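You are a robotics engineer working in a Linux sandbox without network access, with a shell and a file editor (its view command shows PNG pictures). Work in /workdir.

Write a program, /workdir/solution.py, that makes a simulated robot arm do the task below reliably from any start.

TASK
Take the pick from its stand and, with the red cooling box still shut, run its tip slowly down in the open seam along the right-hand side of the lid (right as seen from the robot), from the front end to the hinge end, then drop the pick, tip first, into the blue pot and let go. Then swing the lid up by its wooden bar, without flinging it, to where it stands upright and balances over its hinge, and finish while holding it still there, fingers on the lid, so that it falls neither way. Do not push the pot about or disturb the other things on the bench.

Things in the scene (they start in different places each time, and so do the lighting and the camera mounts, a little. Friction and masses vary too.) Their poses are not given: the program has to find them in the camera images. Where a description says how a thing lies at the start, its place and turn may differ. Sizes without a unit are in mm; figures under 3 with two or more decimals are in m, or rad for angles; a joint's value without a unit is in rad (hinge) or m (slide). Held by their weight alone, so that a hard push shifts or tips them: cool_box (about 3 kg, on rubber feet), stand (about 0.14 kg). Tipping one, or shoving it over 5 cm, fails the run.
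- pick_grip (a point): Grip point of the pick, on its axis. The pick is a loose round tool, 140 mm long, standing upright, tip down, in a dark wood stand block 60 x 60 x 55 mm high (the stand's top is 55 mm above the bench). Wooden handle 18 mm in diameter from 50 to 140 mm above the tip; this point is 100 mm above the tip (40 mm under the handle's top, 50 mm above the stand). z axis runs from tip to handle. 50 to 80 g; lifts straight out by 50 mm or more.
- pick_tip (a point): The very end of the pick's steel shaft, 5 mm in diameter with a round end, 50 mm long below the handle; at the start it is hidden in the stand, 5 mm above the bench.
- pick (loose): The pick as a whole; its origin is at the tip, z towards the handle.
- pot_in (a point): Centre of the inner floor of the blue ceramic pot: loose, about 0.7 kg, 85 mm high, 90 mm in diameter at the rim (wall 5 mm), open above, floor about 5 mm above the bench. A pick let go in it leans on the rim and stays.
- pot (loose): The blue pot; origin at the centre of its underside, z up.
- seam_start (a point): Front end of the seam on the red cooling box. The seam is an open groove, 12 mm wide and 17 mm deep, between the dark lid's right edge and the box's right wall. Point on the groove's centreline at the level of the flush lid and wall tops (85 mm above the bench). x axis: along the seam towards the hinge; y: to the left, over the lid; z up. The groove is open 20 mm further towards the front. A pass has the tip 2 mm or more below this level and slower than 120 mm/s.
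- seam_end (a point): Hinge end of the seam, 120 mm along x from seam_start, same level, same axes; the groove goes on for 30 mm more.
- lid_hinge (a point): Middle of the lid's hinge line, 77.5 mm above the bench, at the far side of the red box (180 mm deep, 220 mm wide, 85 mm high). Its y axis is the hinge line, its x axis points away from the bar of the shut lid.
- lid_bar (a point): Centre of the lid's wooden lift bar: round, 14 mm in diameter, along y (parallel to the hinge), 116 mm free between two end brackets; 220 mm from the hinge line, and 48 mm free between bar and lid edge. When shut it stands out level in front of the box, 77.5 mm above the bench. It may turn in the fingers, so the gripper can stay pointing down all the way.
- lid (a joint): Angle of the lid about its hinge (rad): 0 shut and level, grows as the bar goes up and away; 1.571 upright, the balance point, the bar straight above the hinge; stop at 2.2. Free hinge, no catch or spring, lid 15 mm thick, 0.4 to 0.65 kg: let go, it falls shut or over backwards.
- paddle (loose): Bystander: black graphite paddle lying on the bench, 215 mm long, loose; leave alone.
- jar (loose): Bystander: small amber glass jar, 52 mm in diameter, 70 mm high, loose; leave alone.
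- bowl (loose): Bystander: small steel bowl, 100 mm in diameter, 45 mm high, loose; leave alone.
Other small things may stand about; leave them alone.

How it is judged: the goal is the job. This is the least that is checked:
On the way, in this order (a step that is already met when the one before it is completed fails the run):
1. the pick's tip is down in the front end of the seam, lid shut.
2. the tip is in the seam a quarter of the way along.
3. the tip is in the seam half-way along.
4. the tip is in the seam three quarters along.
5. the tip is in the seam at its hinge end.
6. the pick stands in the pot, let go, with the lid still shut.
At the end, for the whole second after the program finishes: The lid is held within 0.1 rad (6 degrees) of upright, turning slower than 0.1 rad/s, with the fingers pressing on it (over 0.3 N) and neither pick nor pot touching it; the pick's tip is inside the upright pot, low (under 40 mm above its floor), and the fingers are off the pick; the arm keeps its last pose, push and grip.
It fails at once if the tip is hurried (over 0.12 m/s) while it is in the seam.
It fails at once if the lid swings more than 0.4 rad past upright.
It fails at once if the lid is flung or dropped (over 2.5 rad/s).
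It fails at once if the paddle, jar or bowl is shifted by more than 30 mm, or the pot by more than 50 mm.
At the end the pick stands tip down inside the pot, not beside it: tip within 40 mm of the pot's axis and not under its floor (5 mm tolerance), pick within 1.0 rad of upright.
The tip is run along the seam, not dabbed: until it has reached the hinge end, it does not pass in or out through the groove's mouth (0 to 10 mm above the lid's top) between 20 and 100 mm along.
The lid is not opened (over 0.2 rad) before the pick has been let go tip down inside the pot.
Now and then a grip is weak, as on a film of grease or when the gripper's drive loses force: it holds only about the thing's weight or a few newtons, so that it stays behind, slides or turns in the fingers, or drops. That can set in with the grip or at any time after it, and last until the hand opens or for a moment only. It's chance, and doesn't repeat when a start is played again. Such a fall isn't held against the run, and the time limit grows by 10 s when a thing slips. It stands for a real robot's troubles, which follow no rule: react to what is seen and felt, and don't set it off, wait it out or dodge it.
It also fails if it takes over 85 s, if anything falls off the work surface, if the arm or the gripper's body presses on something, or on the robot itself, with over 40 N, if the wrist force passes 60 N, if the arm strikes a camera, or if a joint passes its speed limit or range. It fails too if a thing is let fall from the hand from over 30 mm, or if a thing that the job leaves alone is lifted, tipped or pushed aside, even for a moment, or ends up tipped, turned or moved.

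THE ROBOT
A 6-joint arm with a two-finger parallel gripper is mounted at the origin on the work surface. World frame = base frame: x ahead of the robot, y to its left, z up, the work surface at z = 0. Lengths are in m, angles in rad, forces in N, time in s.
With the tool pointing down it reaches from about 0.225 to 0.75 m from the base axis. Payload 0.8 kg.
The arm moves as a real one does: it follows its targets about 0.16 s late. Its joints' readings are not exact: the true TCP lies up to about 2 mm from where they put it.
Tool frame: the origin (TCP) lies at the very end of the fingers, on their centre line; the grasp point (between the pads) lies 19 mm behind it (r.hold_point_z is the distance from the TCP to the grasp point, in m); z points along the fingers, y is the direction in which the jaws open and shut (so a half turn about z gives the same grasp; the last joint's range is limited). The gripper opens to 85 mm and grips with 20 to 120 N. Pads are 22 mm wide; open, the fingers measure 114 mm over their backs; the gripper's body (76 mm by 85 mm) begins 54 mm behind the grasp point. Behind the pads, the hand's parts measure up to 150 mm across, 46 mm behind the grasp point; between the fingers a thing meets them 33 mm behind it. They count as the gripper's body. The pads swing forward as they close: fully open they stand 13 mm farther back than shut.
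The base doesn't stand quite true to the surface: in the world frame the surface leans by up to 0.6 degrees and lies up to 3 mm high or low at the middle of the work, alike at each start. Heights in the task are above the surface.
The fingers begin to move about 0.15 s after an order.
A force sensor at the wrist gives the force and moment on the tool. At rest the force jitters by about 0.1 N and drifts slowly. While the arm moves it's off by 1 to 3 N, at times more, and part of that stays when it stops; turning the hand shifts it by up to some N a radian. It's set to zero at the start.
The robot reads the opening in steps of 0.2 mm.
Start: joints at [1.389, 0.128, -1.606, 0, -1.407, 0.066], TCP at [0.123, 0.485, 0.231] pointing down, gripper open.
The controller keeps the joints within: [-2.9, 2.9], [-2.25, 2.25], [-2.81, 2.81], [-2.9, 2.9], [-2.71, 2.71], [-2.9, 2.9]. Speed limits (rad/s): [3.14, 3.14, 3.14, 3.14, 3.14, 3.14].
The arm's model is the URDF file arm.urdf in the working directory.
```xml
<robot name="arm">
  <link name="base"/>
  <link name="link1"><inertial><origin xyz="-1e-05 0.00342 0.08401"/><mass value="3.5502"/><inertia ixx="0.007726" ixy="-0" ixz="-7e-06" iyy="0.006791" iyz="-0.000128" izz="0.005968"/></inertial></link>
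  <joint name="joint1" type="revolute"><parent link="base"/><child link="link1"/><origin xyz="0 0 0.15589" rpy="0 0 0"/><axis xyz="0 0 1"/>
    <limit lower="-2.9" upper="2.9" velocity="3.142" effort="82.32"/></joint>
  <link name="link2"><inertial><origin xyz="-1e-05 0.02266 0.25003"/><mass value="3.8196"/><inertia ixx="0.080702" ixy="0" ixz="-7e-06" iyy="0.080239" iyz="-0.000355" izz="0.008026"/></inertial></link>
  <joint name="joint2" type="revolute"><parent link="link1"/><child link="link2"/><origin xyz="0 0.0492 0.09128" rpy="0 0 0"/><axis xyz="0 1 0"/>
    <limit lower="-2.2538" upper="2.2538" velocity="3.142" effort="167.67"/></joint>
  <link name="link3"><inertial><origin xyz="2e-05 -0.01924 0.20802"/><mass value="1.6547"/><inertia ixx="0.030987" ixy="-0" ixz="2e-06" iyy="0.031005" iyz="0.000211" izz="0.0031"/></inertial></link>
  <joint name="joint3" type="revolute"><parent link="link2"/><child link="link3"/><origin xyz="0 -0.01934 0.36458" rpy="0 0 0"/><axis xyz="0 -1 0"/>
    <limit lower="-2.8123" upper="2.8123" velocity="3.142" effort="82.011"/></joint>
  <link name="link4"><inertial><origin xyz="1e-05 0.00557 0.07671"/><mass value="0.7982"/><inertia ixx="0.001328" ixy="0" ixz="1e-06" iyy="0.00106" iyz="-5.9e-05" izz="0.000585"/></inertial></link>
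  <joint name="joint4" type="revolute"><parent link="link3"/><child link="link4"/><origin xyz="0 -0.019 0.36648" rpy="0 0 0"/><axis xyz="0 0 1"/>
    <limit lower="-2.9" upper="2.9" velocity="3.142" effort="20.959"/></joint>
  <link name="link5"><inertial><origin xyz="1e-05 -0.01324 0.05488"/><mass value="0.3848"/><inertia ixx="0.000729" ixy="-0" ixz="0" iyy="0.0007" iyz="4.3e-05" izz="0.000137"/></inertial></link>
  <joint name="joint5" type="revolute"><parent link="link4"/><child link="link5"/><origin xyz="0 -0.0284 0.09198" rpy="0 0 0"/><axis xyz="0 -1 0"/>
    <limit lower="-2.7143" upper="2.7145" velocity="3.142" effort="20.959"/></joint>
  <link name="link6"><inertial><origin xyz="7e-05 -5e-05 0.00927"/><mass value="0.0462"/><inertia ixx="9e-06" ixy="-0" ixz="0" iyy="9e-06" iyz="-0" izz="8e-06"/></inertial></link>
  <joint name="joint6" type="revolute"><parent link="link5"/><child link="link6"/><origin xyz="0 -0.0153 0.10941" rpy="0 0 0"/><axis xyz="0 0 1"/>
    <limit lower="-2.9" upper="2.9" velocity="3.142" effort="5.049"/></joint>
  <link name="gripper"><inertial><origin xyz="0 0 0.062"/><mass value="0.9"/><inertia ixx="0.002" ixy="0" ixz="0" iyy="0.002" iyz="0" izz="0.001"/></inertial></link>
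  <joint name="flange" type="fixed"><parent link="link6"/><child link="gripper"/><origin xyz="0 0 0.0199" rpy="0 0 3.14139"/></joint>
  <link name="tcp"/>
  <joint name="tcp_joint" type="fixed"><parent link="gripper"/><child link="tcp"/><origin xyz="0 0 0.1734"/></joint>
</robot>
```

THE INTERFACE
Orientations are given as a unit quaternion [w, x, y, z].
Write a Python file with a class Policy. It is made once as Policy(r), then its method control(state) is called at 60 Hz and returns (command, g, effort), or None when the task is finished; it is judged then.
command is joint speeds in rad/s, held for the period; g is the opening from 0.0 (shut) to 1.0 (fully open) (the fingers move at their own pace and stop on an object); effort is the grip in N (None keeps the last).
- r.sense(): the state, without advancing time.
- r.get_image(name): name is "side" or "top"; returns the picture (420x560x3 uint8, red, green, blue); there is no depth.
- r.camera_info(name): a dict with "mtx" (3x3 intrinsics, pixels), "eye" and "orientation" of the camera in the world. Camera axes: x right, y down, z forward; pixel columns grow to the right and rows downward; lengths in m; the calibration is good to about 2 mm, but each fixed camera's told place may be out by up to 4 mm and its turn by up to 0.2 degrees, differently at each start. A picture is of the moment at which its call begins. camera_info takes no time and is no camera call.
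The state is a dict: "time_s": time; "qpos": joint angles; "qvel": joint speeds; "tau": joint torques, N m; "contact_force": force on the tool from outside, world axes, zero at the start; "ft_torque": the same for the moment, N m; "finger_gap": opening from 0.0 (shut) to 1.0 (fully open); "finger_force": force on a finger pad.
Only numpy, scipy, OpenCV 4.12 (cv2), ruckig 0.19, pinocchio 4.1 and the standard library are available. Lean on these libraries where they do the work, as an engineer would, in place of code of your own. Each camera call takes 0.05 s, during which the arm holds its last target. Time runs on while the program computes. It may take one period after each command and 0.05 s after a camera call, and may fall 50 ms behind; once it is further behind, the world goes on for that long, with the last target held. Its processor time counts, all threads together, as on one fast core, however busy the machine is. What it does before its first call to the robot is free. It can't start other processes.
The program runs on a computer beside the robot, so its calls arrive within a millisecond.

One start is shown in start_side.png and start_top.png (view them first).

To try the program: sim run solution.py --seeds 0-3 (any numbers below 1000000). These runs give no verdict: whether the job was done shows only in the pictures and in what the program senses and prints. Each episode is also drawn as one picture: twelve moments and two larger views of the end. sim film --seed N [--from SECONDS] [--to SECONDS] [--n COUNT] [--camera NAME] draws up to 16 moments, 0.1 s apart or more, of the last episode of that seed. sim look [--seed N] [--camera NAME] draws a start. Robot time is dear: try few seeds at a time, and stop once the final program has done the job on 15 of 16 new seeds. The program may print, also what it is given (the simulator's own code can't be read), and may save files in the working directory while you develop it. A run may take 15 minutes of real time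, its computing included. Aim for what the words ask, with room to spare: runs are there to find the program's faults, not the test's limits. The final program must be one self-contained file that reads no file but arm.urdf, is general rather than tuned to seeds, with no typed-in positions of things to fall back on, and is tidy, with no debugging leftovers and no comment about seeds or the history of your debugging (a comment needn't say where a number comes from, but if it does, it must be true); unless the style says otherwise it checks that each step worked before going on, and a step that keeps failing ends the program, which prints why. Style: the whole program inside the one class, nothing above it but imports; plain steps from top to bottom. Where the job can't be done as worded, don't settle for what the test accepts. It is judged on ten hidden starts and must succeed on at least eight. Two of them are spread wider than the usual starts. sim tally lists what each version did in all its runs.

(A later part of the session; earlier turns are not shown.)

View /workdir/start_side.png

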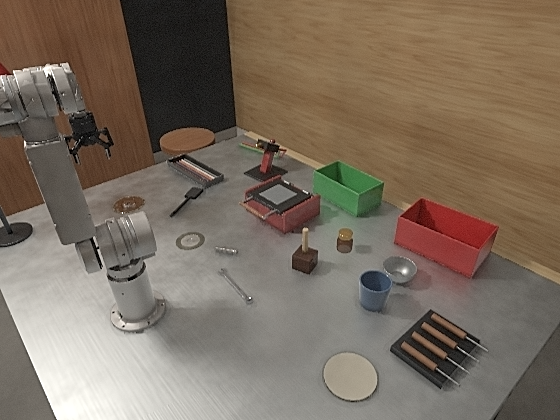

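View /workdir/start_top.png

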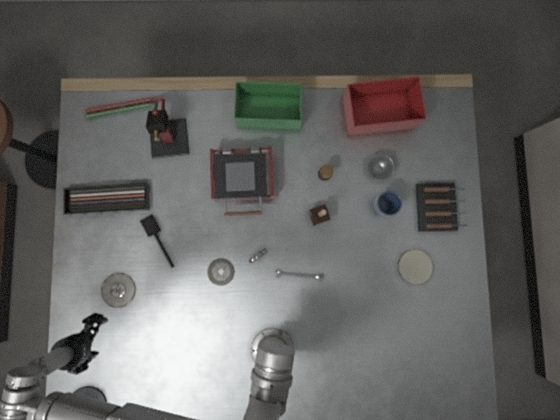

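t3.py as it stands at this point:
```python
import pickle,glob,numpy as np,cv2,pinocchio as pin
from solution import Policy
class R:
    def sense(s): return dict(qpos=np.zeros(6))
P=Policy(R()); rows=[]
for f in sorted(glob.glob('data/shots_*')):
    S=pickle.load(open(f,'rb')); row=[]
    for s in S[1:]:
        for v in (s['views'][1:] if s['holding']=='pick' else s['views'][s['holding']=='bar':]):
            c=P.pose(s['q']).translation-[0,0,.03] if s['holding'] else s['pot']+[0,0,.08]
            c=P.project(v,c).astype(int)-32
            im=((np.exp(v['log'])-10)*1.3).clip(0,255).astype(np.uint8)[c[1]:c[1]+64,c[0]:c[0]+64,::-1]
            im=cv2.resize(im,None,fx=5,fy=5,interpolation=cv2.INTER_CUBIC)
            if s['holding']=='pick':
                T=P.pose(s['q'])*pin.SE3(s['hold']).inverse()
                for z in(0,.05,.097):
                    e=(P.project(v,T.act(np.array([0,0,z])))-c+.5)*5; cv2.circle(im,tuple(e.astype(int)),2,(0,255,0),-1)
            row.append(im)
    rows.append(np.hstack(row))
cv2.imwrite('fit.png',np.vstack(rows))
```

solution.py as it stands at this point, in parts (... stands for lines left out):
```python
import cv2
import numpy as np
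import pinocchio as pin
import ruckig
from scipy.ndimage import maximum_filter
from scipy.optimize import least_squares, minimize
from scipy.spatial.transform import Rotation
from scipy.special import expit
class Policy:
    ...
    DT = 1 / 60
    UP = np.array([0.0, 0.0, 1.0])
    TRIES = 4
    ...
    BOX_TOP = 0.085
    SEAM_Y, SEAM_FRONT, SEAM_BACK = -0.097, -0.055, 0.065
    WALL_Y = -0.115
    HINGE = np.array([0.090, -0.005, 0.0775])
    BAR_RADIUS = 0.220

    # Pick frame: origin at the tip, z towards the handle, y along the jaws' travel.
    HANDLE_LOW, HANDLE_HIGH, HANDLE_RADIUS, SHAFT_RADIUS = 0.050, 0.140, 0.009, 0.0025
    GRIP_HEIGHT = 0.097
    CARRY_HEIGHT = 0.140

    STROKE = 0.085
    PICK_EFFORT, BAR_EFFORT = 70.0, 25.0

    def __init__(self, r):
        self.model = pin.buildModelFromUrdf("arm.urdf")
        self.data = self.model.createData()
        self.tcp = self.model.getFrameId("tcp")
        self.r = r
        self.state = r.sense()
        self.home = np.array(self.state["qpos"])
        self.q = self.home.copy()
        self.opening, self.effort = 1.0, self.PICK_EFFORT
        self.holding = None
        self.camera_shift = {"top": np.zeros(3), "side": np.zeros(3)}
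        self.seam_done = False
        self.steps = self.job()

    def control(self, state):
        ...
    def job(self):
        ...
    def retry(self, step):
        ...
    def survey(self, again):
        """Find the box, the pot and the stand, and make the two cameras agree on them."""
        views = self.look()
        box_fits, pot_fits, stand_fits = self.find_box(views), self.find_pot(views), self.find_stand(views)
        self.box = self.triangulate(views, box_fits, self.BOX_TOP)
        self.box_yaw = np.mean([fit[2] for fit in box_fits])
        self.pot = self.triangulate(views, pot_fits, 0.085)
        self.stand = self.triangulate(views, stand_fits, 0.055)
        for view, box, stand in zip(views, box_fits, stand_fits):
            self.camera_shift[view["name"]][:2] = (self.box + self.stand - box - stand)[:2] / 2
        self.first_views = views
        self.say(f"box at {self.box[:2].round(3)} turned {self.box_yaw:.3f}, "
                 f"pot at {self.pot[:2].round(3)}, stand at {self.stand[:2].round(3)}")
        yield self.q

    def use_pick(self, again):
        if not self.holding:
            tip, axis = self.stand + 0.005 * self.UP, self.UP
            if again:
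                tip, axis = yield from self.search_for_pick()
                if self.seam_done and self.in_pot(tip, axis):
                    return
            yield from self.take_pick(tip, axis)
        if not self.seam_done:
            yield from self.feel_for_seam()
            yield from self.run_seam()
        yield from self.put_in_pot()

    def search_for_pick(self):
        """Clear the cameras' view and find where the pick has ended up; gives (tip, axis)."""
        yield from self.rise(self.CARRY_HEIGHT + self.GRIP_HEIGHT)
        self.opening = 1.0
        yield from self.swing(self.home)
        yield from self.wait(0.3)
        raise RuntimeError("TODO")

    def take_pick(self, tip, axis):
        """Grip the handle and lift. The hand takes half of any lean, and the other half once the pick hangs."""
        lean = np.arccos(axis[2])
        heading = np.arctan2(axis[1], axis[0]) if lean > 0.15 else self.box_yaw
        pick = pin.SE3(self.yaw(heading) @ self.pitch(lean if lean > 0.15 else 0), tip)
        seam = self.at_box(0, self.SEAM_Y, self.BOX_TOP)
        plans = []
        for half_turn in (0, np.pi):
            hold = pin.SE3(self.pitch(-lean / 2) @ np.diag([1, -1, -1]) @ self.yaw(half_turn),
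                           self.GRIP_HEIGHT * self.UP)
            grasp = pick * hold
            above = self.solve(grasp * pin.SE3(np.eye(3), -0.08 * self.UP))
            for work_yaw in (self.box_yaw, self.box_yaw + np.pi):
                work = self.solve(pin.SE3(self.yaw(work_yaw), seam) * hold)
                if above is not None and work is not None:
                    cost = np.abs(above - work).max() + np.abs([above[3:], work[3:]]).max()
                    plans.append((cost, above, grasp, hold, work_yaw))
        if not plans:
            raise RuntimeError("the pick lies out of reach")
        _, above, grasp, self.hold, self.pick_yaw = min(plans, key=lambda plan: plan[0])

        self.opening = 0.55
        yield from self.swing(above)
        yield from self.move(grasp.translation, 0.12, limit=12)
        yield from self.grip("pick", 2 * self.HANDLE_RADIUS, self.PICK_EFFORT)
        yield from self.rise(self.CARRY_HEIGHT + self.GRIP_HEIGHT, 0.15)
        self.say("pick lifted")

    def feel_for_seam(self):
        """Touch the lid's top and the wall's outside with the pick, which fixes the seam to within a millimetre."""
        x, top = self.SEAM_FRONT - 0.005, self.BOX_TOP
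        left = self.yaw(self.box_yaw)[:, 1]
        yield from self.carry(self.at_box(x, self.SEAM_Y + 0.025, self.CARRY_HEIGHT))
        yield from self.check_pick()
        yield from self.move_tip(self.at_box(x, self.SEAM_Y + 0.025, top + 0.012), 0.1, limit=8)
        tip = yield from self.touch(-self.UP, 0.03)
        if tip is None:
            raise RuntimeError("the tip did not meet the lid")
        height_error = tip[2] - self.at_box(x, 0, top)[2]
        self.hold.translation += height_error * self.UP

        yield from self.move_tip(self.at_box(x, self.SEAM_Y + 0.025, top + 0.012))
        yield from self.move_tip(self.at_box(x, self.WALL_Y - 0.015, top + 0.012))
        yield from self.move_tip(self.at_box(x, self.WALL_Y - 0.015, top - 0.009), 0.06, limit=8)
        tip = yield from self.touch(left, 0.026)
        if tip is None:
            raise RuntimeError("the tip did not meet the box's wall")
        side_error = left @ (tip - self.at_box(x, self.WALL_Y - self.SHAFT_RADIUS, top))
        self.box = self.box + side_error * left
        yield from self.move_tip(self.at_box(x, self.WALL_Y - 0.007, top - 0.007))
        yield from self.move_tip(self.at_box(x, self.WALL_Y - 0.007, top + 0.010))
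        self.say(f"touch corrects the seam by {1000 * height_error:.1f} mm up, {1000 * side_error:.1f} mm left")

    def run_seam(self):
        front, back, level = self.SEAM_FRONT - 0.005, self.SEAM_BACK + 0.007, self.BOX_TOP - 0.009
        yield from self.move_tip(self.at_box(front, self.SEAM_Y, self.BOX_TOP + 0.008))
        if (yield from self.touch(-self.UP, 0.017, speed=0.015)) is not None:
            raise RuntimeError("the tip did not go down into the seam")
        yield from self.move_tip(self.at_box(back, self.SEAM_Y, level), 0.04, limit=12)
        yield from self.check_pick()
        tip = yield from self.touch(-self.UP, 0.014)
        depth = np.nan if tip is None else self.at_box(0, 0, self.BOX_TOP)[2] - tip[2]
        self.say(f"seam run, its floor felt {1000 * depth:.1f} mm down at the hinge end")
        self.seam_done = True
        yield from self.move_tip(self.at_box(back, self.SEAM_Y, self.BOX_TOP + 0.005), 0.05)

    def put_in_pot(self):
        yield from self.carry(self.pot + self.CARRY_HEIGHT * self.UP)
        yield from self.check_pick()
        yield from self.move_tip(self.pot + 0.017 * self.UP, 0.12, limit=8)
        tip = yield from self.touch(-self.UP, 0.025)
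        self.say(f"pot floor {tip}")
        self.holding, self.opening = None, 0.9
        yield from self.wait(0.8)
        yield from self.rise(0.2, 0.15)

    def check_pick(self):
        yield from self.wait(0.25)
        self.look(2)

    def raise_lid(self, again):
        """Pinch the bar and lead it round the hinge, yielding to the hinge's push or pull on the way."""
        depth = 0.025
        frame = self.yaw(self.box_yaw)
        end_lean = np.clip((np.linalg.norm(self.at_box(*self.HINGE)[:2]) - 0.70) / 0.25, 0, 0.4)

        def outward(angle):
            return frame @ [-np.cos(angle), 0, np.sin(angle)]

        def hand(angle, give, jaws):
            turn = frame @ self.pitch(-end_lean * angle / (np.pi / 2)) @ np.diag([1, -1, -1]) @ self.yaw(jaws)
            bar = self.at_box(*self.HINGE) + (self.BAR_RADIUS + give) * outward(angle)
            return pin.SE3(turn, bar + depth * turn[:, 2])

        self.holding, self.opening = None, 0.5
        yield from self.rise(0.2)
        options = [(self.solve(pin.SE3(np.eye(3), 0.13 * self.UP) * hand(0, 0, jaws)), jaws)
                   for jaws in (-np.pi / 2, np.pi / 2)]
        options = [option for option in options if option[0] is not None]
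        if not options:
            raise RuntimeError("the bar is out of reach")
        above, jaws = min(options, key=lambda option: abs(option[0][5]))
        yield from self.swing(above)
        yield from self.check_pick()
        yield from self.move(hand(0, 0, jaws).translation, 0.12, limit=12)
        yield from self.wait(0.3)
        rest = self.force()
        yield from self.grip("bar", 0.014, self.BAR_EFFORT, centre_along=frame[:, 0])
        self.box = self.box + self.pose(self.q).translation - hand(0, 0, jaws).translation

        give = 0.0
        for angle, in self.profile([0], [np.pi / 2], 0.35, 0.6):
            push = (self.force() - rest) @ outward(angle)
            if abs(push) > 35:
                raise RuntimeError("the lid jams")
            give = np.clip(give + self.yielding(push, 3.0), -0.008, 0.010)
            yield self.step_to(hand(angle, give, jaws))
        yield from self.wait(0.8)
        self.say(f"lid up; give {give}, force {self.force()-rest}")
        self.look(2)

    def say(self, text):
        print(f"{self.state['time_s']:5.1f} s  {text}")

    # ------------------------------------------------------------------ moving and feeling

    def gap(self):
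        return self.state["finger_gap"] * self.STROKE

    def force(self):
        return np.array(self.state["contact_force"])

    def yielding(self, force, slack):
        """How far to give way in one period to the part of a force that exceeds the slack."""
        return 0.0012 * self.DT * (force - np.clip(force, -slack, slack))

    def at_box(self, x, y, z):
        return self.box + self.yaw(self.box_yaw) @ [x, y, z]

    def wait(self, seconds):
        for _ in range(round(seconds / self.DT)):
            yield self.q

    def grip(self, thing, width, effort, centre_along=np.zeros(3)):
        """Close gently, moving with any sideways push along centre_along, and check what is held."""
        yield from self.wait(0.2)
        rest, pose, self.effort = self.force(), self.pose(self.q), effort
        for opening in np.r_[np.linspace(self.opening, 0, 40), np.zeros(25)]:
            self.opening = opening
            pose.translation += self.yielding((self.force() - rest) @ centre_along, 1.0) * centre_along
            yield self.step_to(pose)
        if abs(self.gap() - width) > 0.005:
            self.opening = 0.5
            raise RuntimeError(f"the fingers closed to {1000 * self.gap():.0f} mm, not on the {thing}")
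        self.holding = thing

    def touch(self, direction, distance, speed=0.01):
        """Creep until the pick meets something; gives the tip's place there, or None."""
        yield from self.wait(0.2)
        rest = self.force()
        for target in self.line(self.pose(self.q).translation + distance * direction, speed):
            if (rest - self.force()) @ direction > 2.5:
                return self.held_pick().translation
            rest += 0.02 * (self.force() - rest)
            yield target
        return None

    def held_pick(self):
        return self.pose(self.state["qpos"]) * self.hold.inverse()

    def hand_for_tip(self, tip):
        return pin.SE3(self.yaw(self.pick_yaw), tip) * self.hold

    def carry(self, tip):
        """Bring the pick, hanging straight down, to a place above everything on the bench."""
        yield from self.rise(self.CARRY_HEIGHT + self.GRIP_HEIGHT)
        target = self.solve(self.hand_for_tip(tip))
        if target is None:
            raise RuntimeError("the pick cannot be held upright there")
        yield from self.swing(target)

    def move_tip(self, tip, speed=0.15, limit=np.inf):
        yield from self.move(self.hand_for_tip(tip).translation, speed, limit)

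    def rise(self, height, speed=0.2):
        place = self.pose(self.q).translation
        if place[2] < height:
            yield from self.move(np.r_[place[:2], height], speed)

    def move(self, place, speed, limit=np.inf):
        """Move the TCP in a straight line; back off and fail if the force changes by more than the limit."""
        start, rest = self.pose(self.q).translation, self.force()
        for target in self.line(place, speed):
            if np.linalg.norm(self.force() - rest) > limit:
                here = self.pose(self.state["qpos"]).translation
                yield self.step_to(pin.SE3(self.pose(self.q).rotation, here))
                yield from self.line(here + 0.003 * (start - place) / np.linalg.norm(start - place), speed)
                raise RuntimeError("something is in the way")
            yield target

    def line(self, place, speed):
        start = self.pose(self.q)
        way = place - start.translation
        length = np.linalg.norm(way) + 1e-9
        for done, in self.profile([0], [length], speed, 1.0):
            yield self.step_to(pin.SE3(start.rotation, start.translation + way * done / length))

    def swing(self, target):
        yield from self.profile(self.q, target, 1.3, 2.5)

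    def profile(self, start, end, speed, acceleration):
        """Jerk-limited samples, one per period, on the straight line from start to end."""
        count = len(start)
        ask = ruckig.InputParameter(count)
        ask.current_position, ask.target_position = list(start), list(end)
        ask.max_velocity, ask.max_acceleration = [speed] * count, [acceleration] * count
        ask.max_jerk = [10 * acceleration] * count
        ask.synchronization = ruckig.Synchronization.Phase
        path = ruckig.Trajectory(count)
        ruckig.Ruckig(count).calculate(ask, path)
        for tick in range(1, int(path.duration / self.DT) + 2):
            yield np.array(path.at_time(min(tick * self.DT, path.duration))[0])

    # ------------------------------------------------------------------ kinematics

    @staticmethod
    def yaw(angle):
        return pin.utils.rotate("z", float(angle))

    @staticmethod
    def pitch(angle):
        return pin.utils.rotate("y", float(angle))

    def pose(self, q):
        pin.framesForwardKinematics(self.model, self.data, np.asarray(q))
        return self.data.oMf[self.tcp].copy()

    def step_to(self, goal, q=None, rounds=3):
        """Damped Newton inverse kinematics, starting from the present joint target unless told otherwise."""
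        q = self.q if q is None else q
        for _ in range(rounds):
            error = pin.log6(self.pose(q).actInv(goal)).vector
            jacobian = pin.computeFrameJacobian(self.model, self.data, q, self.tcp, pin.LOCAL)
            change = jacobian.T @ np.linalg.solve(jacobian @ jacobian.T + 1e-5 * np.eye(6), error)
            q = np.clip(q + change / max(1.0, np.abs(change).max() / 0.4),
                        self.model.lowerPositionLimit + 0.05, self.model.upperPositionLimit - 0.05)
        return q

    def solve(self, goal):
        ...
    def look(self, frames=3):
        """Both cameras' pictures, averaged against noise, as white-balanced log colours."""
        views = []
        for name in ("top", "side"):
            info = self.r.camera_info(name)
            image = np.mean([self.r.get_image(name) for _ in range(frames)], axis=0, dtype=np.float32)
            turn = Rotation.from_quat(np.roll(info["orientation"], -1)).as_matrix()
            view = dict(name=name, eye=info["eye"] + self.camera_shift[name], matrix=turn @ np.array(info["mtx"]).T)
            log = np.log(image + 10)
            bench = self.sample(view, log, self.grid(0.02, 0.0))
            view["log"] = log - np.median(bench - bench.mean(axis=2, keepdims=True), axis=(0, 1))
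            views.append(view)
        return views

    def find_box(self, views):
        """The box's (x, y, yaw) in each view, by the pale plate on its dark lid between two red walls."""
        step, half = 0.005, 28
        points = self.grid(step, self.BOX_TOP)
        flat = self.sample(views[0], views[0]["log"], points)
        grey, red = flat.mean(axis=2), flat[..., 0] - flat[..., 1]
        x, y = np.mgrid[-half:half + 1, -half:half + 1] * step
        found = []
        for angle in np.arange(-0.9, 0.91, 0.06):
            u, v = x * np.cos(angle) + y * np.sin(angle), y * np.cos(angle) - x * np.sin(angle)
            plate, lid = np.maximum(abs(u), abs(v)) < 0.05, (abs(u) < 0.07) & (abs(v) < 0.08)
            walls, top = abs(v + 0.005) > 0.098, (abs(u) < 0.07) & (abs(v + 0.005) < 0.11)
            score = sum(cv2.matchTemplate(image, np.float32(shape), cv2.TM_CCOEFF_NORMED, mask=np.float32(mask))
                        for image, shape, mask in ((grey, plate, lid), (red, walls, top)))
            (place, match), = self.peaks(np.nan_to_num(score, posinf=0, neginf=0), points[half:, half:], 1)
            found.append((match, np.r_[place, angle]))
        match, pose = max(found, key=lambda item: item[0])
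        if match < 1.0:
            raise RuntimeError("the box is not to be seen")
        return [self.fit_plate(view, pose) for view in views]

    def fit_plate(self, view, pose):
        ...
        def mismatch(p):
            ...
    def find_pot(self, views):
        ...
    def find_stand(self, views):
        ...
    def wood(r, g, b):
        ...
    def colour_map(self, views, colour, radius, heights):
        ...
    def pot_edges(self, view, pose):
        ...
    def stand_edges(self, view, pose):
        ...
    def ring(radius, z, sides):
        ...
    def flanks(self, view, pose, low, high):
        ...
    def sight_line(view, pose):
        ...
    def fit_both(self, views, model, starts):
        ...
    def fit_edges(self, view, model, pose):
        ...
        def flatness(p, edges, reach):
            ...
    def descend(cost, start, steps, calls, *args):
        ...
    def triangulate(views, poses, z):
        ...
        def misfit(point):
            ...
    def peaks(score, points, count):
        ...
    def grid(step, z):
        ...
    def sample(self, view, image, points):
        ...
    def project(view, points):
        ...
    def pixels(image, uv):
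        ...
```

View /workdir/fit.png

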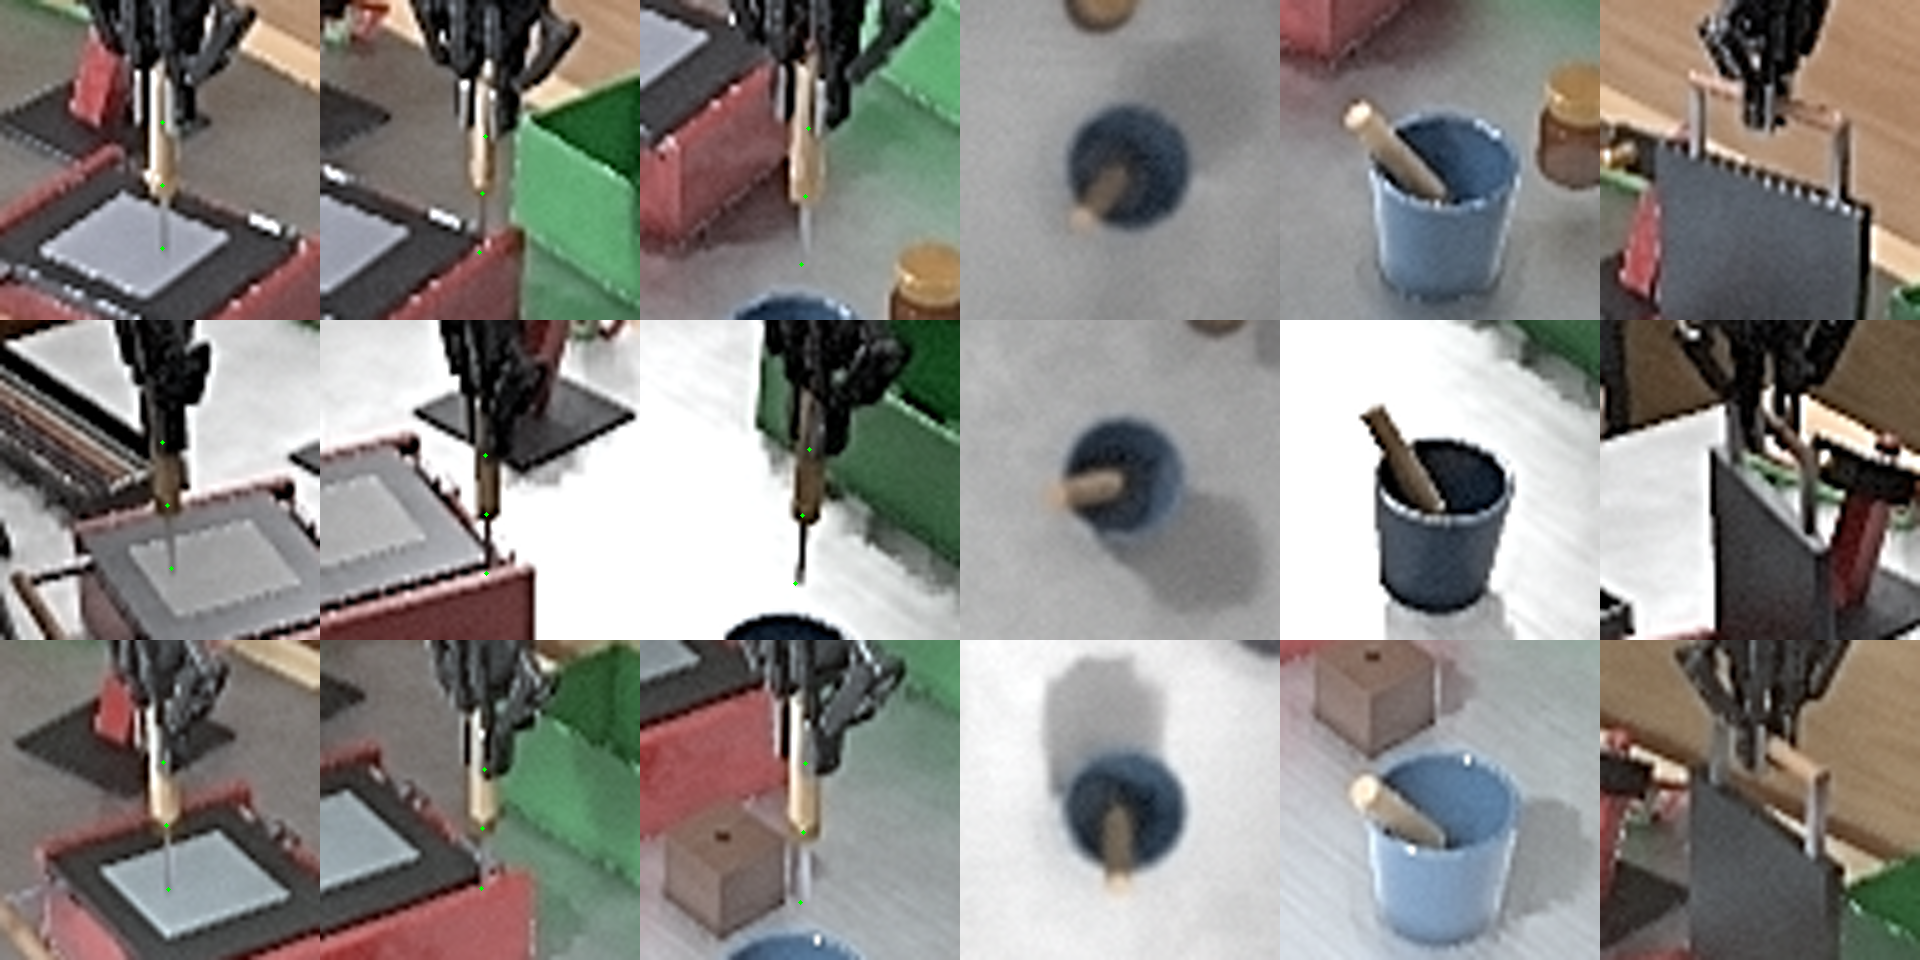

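```bash
cd /workdir; cat > edit1.py <<'E'
s=open('solution.py').read()
def between(a,b,new):
    global s
    i=s.index(a); j=s.index(b,i); s=s[:i]+new+s[j:]
def rep(a,b):
    global s
    assert s.count(a)==1,(a,s.count(a)); s=s.replace(a,b)
rep("    TRIES = 4\n","    DOWNWARD = np.diag([1.0, -1.0, -1.0])\n    TRIES = 4\n")
rep("PICK_EFFORT, BAR_EFFORT = 70.0, 25.0","PICK_EFFORT, BAR_EFFORT = 90.0, 25.0")
between("    def use_pick(","    def say(",'''    def use_pick(self, again):
        if again and self.holding and not self.seam_done and not self.firmly_held():
            yield from self.return_to_stand()
            if not self.holding:
                yield from self.take_pick(self.stand + 0.005 * self.UP, self.UP)
        elif again and not self.holding:
            tip, axis = yield from self.search_for_pick()
            if self.seam_done and self.in_pot(tip, axis):
                return
            yield from self.take_pick(tip, axis)
        elif not again:
            yield from self.take_pick(self.stand + 0.005 * self.UP, self.UP)
        if not self.seam_done:
            yield from self.feel_for_seam()
            yield from self.run_seam()
        yield from self.put_in_pot()

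    def take_pick(self, tip, axis):
        above, grasp, self.hold = self.plan_grasp(tip, axis)
        self.opening = 0.5
        yield from self.swing(above)
        if axis[2] < 0.2:
            # A lying pick is slim: feel for what it lies on, and close just above that.
            yield from self.move(grasp.translation + 0.008 * self.UP, 0.08, limit=10)
            if (yield from self.touch(-self.UP, 0.02)) is not None:
                yield from self.move(self.pose(self.state["qpos"]).translation + 0.004 * self.UP, 0.05)
        else:
            yield from self.move(grasp.translation, 0.12, limit=10)
        yield from self.grip("pick", 2 * self.HANDLE_RADIUS, self.PICK_EFFORT)
        if axis[2] > 0.99:
            self.stand = np.r_[self.held_pick().translation[:2], 0]
        yield from self.rise(self.CARRY_HEIGHT + self.GRIP_HEIGHT, 0.15)
        self.say("pick lifted")

    def feel_for_seam(self):
        """Touch the lid's top and the wall's outside with the pick, which fixes the seam to about a millimetre."""
        x, top, on_lid = self.SEAM_FRONT - 0.005, self.BOX_TOP, self.SEAM_Y + 0.025
        left = self.yaw(self.box_yaw)[:, 1]
        yield from self.carry(self.at_box(x, on_lid, self.CARRY_HEIGHT))
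        self.require_firm_hold()
        yield from self.move_tip(self.at_box(x, on_lid, top + 0.015), 0.08, limit=6)
        tip = yield from self.touch(-self.UP, 0.035)
        if tip is None:
            raise RuntimeError("the tip did not meet the lid")
        height_error = tip[2] - top
        self.hold.translation += height_error * self.UP

        yield from self.move_tip(self.at_box(x, on_lid, top + 0.012))
        yield from self.move_tip(self.at_box(x, self.WALL_Y - 0.016, top + 0.012))
        yield from self.move_tip(self.at_box(x, self.WALL_Y - 0.016, top - 0.009), 0.05, limit=6)
        self.require_firm_hold()
        tip = yield from self.touch(left, 0.028)
        if tip is not None:
            side_error = left @ (tip - self.at_box(x, self.WALL_Y - self.SHAFT_RADIUS, top))
        yield from self.move(self.pose(self.q).translation - (0.028 if tip is None else 0.006) * left, 0.1)
        if tip is None:
            raise RuntimeError("the tip did not meet the box's wall")
        self.require_firm_hold()
        self.seam = self.at_box(0, self.SEAM_Y + side_error, top)
        yield from self.move(self.pose(self.q).translation + 0.019 * self.UP, 0.1)
        self.say(f"touch corrects the seam by {1000 * height_error:.1f} mm up, {1000 * side_error:.1f} mm left")

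    def run_seam(self):
        """Go down at the front end, draw the tip along at half depth, and prove it at the hinge end."""
        along, depth = self.yaw(self.box_yaw)[:, 0], 0.009
        front = self.seam + (self.SEAM_FRONT - 0.005) * along
        back = self.seam + (self.SEAM_BACK + 0.007) * along - depth * self.UP
        yield from self.move_tip(front + 0.008 * self.UP)
        if (yield from self.touch(-self.UP, 0.008 + depth, speed=0.012)) is not None:
            tip = self.held_pick().translation
            if tip[2] > self.BOX_TOP - 0.005 or not (yield from self.follow_pick()):
                raise RuntimeError("the tip did not go down into the seam")
            raise RuntimeError("the pick has slid in the fingers")
        for _ in range(self.TRIES):
            yield from self.move_tip(back, 0.04, limit=12)
            yield from self.follow_pick()
            if along @ (back - self.held_pick().translation) < 0.007:
                break
        else:
            raise RuntimeError("the tip lags behind the hand")
        floor = yield from self.touch(-self.UP, 0.016)
        yield from self.move_tip(back + (depth + 0.005) * self.UP, 0.05)
        if floor is None:
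            raise RuntimeError("the tip was not down in the seam at its hinge end")
        self.seam_done = True
        self.say(f"seam run; its floor felt {1000 * (self.BOX_TOP - floor[2]):.1f} mm down at the hinge end")

    def put_in_pot(self):
        yield from self.carry(self.pot + self.CARRY_HEIGHT * self.UP)
        yield from self.move_tip(self.pot + 0.02 * self.UP, 0.1, limit=8)
        yield from self.touch(-self.UP, 0.025)
        yield from self.let_go(0.9)
        yield from self.wait(0.3)
        lean, heading = np.mgrid[0.3:0.8:0.1, 0:2 * np.pi:0.2].reshape(2, -1)
        out = np.column_stack([np.cos(heading), np.sin(heading), 0 * heading])
        tips = self.pot + (0.03 - 0.08 * np.tan(lean))[:, None] * out + 0.007 * self.UP
        axes = np.sin(lean)[:, None] * out + np.cos(lean)[:, None] * self.UP
        if self.handle_cover(self.look(2)[1], tips, axes)[:, -8:].mean(axis=1).max() < 0.3:
            raise RuntimeError("the pick is not to be seen in the pot")
        self.say("pick left in the pot")

    def raise_lid(self, again):
        """Pinch the bar and lead it round the hinge, yielding to the hinge's push or pull on the way."""
        frame = self.yaw(self.box_yaw)
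        end_lean = np.clip((np.linalg.norm(self.at_box(*self.HINGE)[:2]) - 0.70) / 0.25, 0, 0.4)

        def outward(angle):
            return frame @ [-np.cos(angle), 0, np.sin(angle)]

        def hand(angle, give, jaws):
            turn = frame @ self.pitch(-end_lean * angle / (np.pi / 2)) @ self.DOWNWARD @ self.yaw(jaws)
            bar = self.at_box(*self.HINGE) + (self.BAR_RADIUS + give) * outward(angle)
            return pin.SE3(turn, bar + 0.025 * turn[:, 2])

        if again:
            yield from self.let_go(0.5)
            yield from self.swing(self.home)
            yield from self.wait(0.3)
            self.locate_box(self.look())
            frame = self.yaw(self.box_yaw)
        options = [(self.solve(pin.SE3(np.eye(3), 0.13 * self.UP) * hand(0, 0, jaws)), jaws)
                   for jaws in (-np.pi / 2, np.pi / 2)]
        options = [option for option in options if option[0] is not None]
        if not options:
            raise RuntimeError("the bar is out of reach")
        above, jaws = min(options, key=lambda option: abs(option[0][5]))
        self.opening = 0.45
        yield from self.swing(above)
        yield from self.move(hand(0, 0, jaws).translation, 0.12, limit=12)
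        yield from self.wait(0.2)
        rest = self.force()
        yield from self.grip("bar", 0.014, self.BAR_EFFORT, centre_along=frame[:, 0])
        self.box = self.box + self.pose(self.q).translation - hand(0, 0, jaws).translation

        give = 0.0
        for angle, in self.profile([0], [np.pi / 2], 0.35, 0.6):
            push = self.force() - rest
            if np.linalg.norm(push) > 35:
                raise RuntimeError("the lid jams")
            give = np.clip(give + self.yielding(push @ outward(angle), 3.5), -0.008, 0.009)
            yield self.step_to(hand(angle, give, jaws))
        yield from self.wait(0.8)

        # Upright, the bar is caged between the fingers, so a slack grip can be taken anew on the spot.
        for _ in range(self.TRIES):
            if self.state["finger_force"] > 0.4 * self.BAR_EFFORT:
                return
            self.say("the grip on the bar is slack; gripping again")
            self.opening = 0.26
            yield from self.wait(0.4)
            yield from self.grip("bar", 0.014, self.BAR_EFFORT)
        self.say("the grip on the bar stays slack")

    # ------------------------------------------------------------------ when the pick slips

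    def firmly_held(self):
        overlap = self.HANDLE_HIGH - self.hold.translation[2]
        return self.state["finger_force"] > 0.3 * self.PICK_EFFORT and overlap > 0.017

    def require_firm_hold(self):
        if not self.firmly_held():
            raise RuntimeError("the pick is too loosely held to feel with")

    def follow_pick(self):
        """Look how the pick sits in the fingers. If it has slid or turned, take that up and give True."""
        yield from self.wait(0.25)
        side = self.look(2)[1]
        pick = self.held_pick()
        pivot = self.hold.act(-self.r.hold_point_z * self.UP)[2]
        slide, turn = np.mgrid[-0.016:0.047:0.002, -1.2:1.21:0.03].reshape(2, -1)
        axes = np.column_stack([np.sin(turn), 0 * turn, np.cos(turn)])
        tips = pivot * self.UP - (pivot + slide)[:, None] * axes
        free = self.handle_stations() < (pivot + slide - 0.022)[:, None]
        cover = np.max([((self.handle_cover(side, tips @ pick.rotation.T + pick.translation + shift,
                                            axes @ pick.rotation.T) - 0.4) * free).sum(axis=1)
                        for shift in np.outer([-0.004, 0, 0.004], self.yaw(np.pi / 2) @ self.sight_line(side, pick.translation))],
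                       axis=0)
        unmoved = np.linalg.norm(tips, axis=1) < 0.008
        best = cover.argmax()
        self.dbg = (cover[best], cover[unmoved].max(), slide[best], turn[best])
        if cover[best] < max(cover[unmoved].max() + 0.6, 2.0):
            return False
        self.hold = pin.SE3(self.pitch(turn[best]), tips[best]).inverse() * self.hold
        self.say(f"the pick has slid {1000 * slide[best]:.0f} mm and turned {turn[best]:.2f} rad in the fingers")
        return True

    def return_to_stand(self):
        """Feel for the stand's hole, and let the pick go in it so that it can be gripped anew."""
        yield from self.carry(self.stand + self.CARRY_HEIGHT * self.UP)
        for offset in 0.004 * np.array([[0, 0, 0], [1, 0, 0], [-1, 0, 0], [0, 1, 0], [0, -1, 0]]):
            yield from self.move_tip(self.stand + offset + 0.068 * self.UP, 0.08)
            if (yield from self.touch(-self.UP, 0.04, speed=0.015)) is None:
                yield from self.touch(-self.UP, 0.035, speed=0.015)
                yield from self.let_go(0.5)
                return
            yield from self.move(self.pose(self.q).translation + 0.015 * self.UP, 0.08)
        raise RuntimeError("the stand's hole was not found")

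    def search_for_pick(self):
        """Clear the cameras' view and find where the pick has ended up; gives (tip, axis)."""
        yield from self.let_go(0.5)
        yield from self.swing(self.home)
        yield from self.wait(0.3)
        views = self.look()
        tip, axis, score = self.find_loose_pick(views)
        if score < 0.8 or axis[2] > 0.95 and np.linalg.norm((tip - self.stand)[:2]) < 0.03:
            self.stand = self.triangulate(views, self.find_stand(views), 0.055)
            tip, axis = self.stand + 0.005 * self.UP, self.UP
        self.say(f"pick found with its tip at {tip.round(3)}, pointing {-axis.round(2)}")
        return tip, axis

    def in_pot(self, tip, axis):
        return axis[2] > 0.5 and tip[2] < 0.04 and np.linalg.norm((tip - self.pot)[:2]) < 0.045

    def plan_grasp(self, tip, axis):
        """Choose how to grip; gives (joints before the approach, TCP pose, TCP pose in the pick's frame).

        The hand takes part of any lean of the pick now, and the rest once the pick hangs straight.
        """
        lean = np.arccos(axis[2])
        heading = np.arctan2(axis[1], axis[0]) if lean > 0 else self.box_yaw
        pick = pin.SE3(self.yaw(heading) @ self.pitch(lean), tip)
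        height = 0.118 if self.in_pot(tip, axis) else self.GRIP_HEIGHT
        plans = []
        for share in (0.5, 0.62, 0.75) if lean > 0 else (0.5,):
            for half_turn in (0, np.pi):
                hold = pin.SE3(self.pitch(-share * lean) @ self.DOWNWARD @ self.yaw(half_turn), height * self.UP)
                grasp = pick * hold
                above = self.solve(pin.SE3(np.eye(3), 0.06 * self.UP) * grasp * pin.SE3(np.eye(3), -0.03 * self.UP))
                if above is None or self.solve(grasp) is None:
                    continue
                awkward, _ = self.plan_hang(hold, self.at_box(0, self.SEAM_Y, self.BOX_TOP), above)
                awkward += self.strain(above) + 2 * share + 200 * self.intrusion(grasp)
                plans.append((awkward, above, grasp, hold))
        if not plans:
            raise RuntimeError("the pick lies out of reach")
        return min(plans, key=lambda plan: plan[0])[1:]

    def plan_hang(self, hold, tip, start):
        """The least awkward joints that hang the pick straight down to a place; gives (awkwardness, joints)."""
        slanted = hold.rotation[2, 2] > -0.95
        plans = [(np.inf, None)]
        for turn in np.arange(0, 2 * np.pi, np.pi / 4 if slanted else np.pi):
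            q = self.solve(pin.SE3(self.yaw(self.box_yaw + turn), tip) * hold)
            if q is not None:
                plans.append((0.3 * np.abs(q - start).max() + self.strain(q) + abs(np.sin(turn)), q))
        return min(plans, key=lambda plan: plan[0])

    @staticmethod
    def strain(q):
        """A penalty for being near the straight wrist, the straight elbow or the end of a joint's range."""
        return 10 * (max(0, 0.55 - abs(q[4])) + max(0, q[2] + 0.9) + np.maximum(np.abs(q) - 2.4, 0).sum())

    def intrusion(self, hand):
        """How deep the hand, as a string of balls, would reach into the box, the pot or the stand."""
        depth = 0.0
        for back, radius in ((0.04, 0.02), (0.08, 0.045), (0.12, 0.05), (0.17, 0.05)):
            ball = hand.act(-back * self.UP)
            for centre, half in ((self.at_box(-0.015, -0.005, 0), [0.12, 0.11, self.BOX_TOP]),
                                 (self.pot, [0.045, 0.045, 0.085]), (self.stand, [0.035, 0.035, 0.055])):
                outside = np.maximum(np.abs((ball - centre) @ self.yaw(self.box_yaw)) - half, 0)
                depth = max(depth, radius - np.linalg.norm(outside))
        return depth

''')
between("        box_fits, pot_fits, stand_fits =","        for view, box, stand in",'''        box_fits, stand_fits = self.locate_box(views), self.find_stand(views)
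        self.stand = self.triangulate(views, stand_fits, 0.055)
        self.pot = self.triangulate(views, self.find_pot(views), 0.085)
''')
rep("        self.first_views = views\n","        self.first_pictures = {view[\"name\"]: view[\"log\"] for view in views}\n")
rep("        self.seam_done = False\n","        self.first_pictures = {}\n        self.seam_done = False\n")
rep("        for opening in np.r_[np.linspace(self.opening, 0, 40), np.zeros(25)]:","        closing = np.arange(self.opening, (width - 0.004) / self.STROKE, -0.02 * self.DT / self.STROKE)\n        for opening in np.r_[closing, np.zeros(25)]:")
rep("        return 0.0012 * self.DT","        return 0.0015 * self.DT")
between("    def hand_for_tip(","    def rise(",'''    def let_go(self, opening):
        self.holding, self.opening = None, opening
        yield from self.wait(0.6)
        yield from self.rise(self.CARRY_HEIGHT + self.GRIP_HEIGHT)

    def carry(self, tip):
        """Bring the pick, hanging straight down, to a place above everything on the bench."""
        yield from self.rise(self.CARRY_HEIGHT + self.GRIP_HEIGHT)
        for _ in range(self.TRIES):
            _, target = self.plan_hang(self.hold, tip, self.q)
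            if target is None:
                raise RuntimeError("the pick cannot be held upright there")
            yield from self.swing(target)
            if not (yield from self.follow_pick()):
                return
        raise RuntimeError("the pick keeps moving in the fingers")

    def move_tip(self, tip, speed=0.15, limit=np.inf):
        hand = self.pose(self.q)
        yield from self.move(hand.translation + tip - (hand * self.hold.inverse()).translation, speed, limit)

''')
rep("    def touch(self, direction, distance, speed=0.01):","    def touch(self, direction, distance, speed=0.009):")
rep("            views.append(view)\n",'''            difference = np.linalg.norm(view["log"] - self.first_pictures.get(name, view["log"]), axis=2)
            view["changed"] = np.clip(difference / 0.2 - 0.2, 0, 1)
            view["new wood"] = 4 * self.wood(*cv2.split(view["log"])) * view["changed"]
            views.append(view)
''')
rep('''    def find_box(self, views):
        """The box's (x, y, yaw) in each view, by the pale plate on its dark lid between two red walls."""''','''    def locate_box(self, views):
        """Find the box by the pale plate on its dark lid between two red walls; gives each view's (x, y, yaw)."""''')
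rep("        return [self.fit_plate(view, pose) for view in views]\n",'''        fits = [self.fit_plate(view, pose) for view in views]
        self.box, self.box_yaw = self.triangulate(views, fits, self.BOX_TOP), np.mean(fits, axis=0)[2]
        return fits
''')
rep('''    @staticmethod
    def wood(''','''    def find_loose_pick(self, views):
        """Fit the pick to wood that was not there at first, shaft included; gives (tip, axis, score)."""
        middle = (self.HANDLE_LOW + self.HANDLE_HIGH) / 2

        def unpack(p):
            heading, rise = p[:, 3], p[:, 4]
            axes = np.column_stack([np.cos(heading) * np.cos(rise), np.sin(heading) * np.cos(rise), np.sin(rise)])
            return p[:, :3] - middle * axes, axes

        def score(p):
            tips, axes = unpack(p)
            shaft = tips[:, None] + np.linspace(0.005, 0.04, 8)[:, None] * axes[:, None]
            seen = sum(self.handle_cover(view, tips, axes).mean(axis=1)
                       + 0.25 * self.sample(view, view["changed"], shaft).mean(axis=1) for view in views)
            return seen - 20 * np.maximum(-tips[:, 2] - 0.005, 0)

        top, bench = views[0], self.grid(0.005, 0)
        z, heading, rise = np.mgrid[0.009:0.14:0.0106, 0:2 * np.pi:np.pi / 12, 0:1.5:0.35].reshape(3, -1)
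        found = []
        for place, _ in self.peaks(cv2.GaussianBlur(self.sample(top, top["new wood"], bench), (0, 0), 4), bench, 4):
            centres = np.r_[place, 0] + np.outer(z / top["eye"][2], top["eye"] - np.r_[place, 0])
            guesses = np.column_stack([centres, heading, rise])
            for guess in guesses[np.argsort(-score(guesses))[:4]]:
                found.append(self.descend(lambda p: -score(p[None])[0], guess, [0.005] * 3 + [0.15] * 2, 200))
        best, cost = min(found, key=lambda fit: fit[1])

        # Nearly level at the height of the bench or the lid means lying flat on it.
        for level in (self.HANDLE_RADIUS, self.BOX_TOP + self.HANDLE_RADIUS):
            if abs(best[4]) < 0.25 and abs(best[2] - level) < 0.012:
                flat = [self.descend(lambda p: -score(np.array([[p[0], p[1], level, p[2], 0]]))[0],
                                     best[[0, 1, 3]] + [0, 0, turn], [0.003, 0.003, 0.1], 100) for turn in (0, np.pi)]
                (x, y, heading), cost = min(flat, key=lambda fit: fit[1])
                best = np.array([x, y, level, heading, 0])
        tips, axes = unpack(best[None])
        return tips[0], axes[0], -cost

    def handle_stations(self):
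        return np.linspace(self.HANDLE_LOW - 0.002, self.HANDLE_HIGH, 19)

    def handle_cover(self, view, tips, axes):
        """For many poses of the pick, and at each station along its handle: how much new wood shows there."""
        points = tips[:, None] + self.handle_stations()[:, None] * axes[:, None]
        across = np.cross(axes, tips - view["eye"])
        across = 0.006 * (across / np.linalg.norm(across, axis=1, keepdims=True))[:, None]
        return np.mean([self.sample(view, view["new wood"], points + side * across) for side in (-1, 0, 1)], axis=0)

    @staticmethod
    def wood(''')
open('solution.py','w').write(s)
E
python3 edit1.py
cat > t4.py <<'E'
import pickle,glob,numpy as np,cv2,pinocchio as pin,time
from solution import Policy
np.set_printoptions(precision=3,suppress=True)
class R:
    hold_point_z=.0187
    def sense(s): return dict(qpos=np.zeros(6))
P=Policy(R())
def fill(S,s):
    for v,v0 in zip(s['views'],S[0]['views']):
        d=np.linalg.norm(v['log']-v0['log'],axis=2); v['changed']=np.clip(d/.2-.2,0,1); v['new wood']=4*P.wood(*cv2.split(v['log']))*v['changed']
    return s['views']
P.say=lambda t:None
for f in sorted(glob.glob('data/shots_*')):
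    S=pickle.load(open(f,'rb'))
    for s in S[1:]:
        V=fill(S,s); P.look=lambda n=0:V; P.state=dict(qpos=s['q'],time_s=0)
        if s['holding']=='pick':
            o=[]
            for sl,tu in((0,0),(.012,0),(.025,0),(0,.2),(0,-.3),(.02,.4)):
                H=pin.SE3(s['hold']); pv=H.translation[2]+.0187
                # pretend the believed pose is off by the inverse
                P.hold=pin.SE3(P.pitch(tu),(pv-sl)*P.UP-pv*np.array([np.sin(tu),0,np.cos(tu)]))*H
                list(P.follow_pick()); e=(H*P.hold.inverse()).translation; o.append((np.array(P.dbg),round(np.linalg.norm(e)*1e3)))
            print(f[-8:],*['%s %d'%x for x in o])
        elif s['holding'] is None:
            t=time.time(); print('loose',P.find_loose_pick(V),s['pot'],time.time()-t)
E
python3 t4.py
```

```text
8739.pkl [ 4.836  4.471  0.018 -0.15 ] 0 [ 4.836  3.141  0.03  -0.15 ] 26 [ 4.829  2.598  0.044 -0.15 ] 27 [4.828 3.828 0.02  0.03 ] 29 [ 4.842  3.547  0.018 -0.45 ] 26 [4.831 1.219 0.04  0.24 ] 28
8739.pkl [ 4.888  4.578  0.006 -0.12 ] 0 [ 4.888  3.937  0.018 -0.12 ] 16 [ 4.892  2.923  0.032 -0.12 ] 16 [4.876 4.516 0.006 0.09 ] 24 [ 4.89   3.774  0.006 -0.42 ] 16 [4.898 2.414 0.028 0.27 ] 18
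8739.pkl [ 6.149  5.797  0.016 -0.12 ] 0 [ 6.149  4.533  0.028 -0.12 ] 22 [ 6.103  3.194  0.036 -0.12 ] 19 [6.19  5.414 0.016 0.06 ] 24 [ 6.142  4.551  0.016 -0.42 ] 22 [6.214 1.583 0.036 0.27 ] 23
loose (array([ 0.522, -0.446, -0.005]), array([-0.544, -0.286,  0.789]), np.float64(1.8798185586929321)) [ 0.474 -0.214  0.   ] 3.040637731552124
8771.pkl [5.71  5.548 0.004 0.06 ] 0 [5.71  4.463 0.016 0.06 ] 8 [5.677 2.914 0.03  0.06 ] 9 [5.71  4.623 0.004 0.27 ] 9 [ 5.7    3.298  0.004 -0.24 ] 8 [5.687 1.362 0.024 0.45 ] 7
8771.pkl [ 5.566  5.566  0.002 -0.03 ] 0 [ 5.566  5.06   0.014 -0.03 ] 12 [ 5.565  3.779  0.026 -0.03 ] 4 [5.544 5.028 0.002 0.18 ] 24 [ 5.566  1.932  0.002 -0.33 ] 4 [5.514 1.204 0.022 0.39 ] 2
8771.pkl [ 5.724  5.378  0.006 -0.12 ] 0 [ 5.724  4.859  0.018 -0.12 ] 16 [ 5.609  3.435  0.032 -0.12 ] 16 [5.586 5.257 0.006 0.09 ] 24 [ 5.731  1.565  0.006 -0.42 ] 16 [5.687 1.604 0.026 0.27 ] 17
loose (array([ 0.581, -0.162,  0.001]), array([-0.366,  0.143,  0.919]), np.float64(2.0510544776916504)) [ 0.554 -0.182  0.   ] 3.0772042274475098
3791.pkl [4.783 4.757 0.008 0.03 ] 0 [4.783 3.53  0.02  0.03 ] 9 [4.807 2.225 0.032 0.06 ] 10 [4.814 4.265 0.008 0.24 ] 23 [ 4.785  4.234  0.008 -0.24 ] 35 [4.797 1.377 0.028 0.45 ] 10
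3791.pkl [4.828 4.828 0.004 0.   ] 0 [4.828 3.87  0.016 0.   ] 4 [4.834 2.544 0.03  0.   ] 5 [4.829 4.005 0.004 0.21 ] 4 [ 4.828  3.86   0.004 -0.3  ] 4 [4.86  1.224 0.028 0.39 ] 8
3791.pkl [ 3.994  3.924  0.006 -0.09 ] 0 [ 3.994  3.393  0.018 -0.09 ] 12 [ 3.998  2.322  0.03  -0.09 ] 12 [4.031 3.067 0.006 0.09 ] 15 [ 3.981  3.01   0.006 -0.39 ] 12 [ 4.052 -0.105  0.026  0.3  ] 14
loose (array([0.552, 0.656, 0.009]), array([ 0.082, -0.997,  0.   ]), np.float64(1.9367942810058594)) [ 0.435 -0.265  0.   ] 3.330759048461914
```

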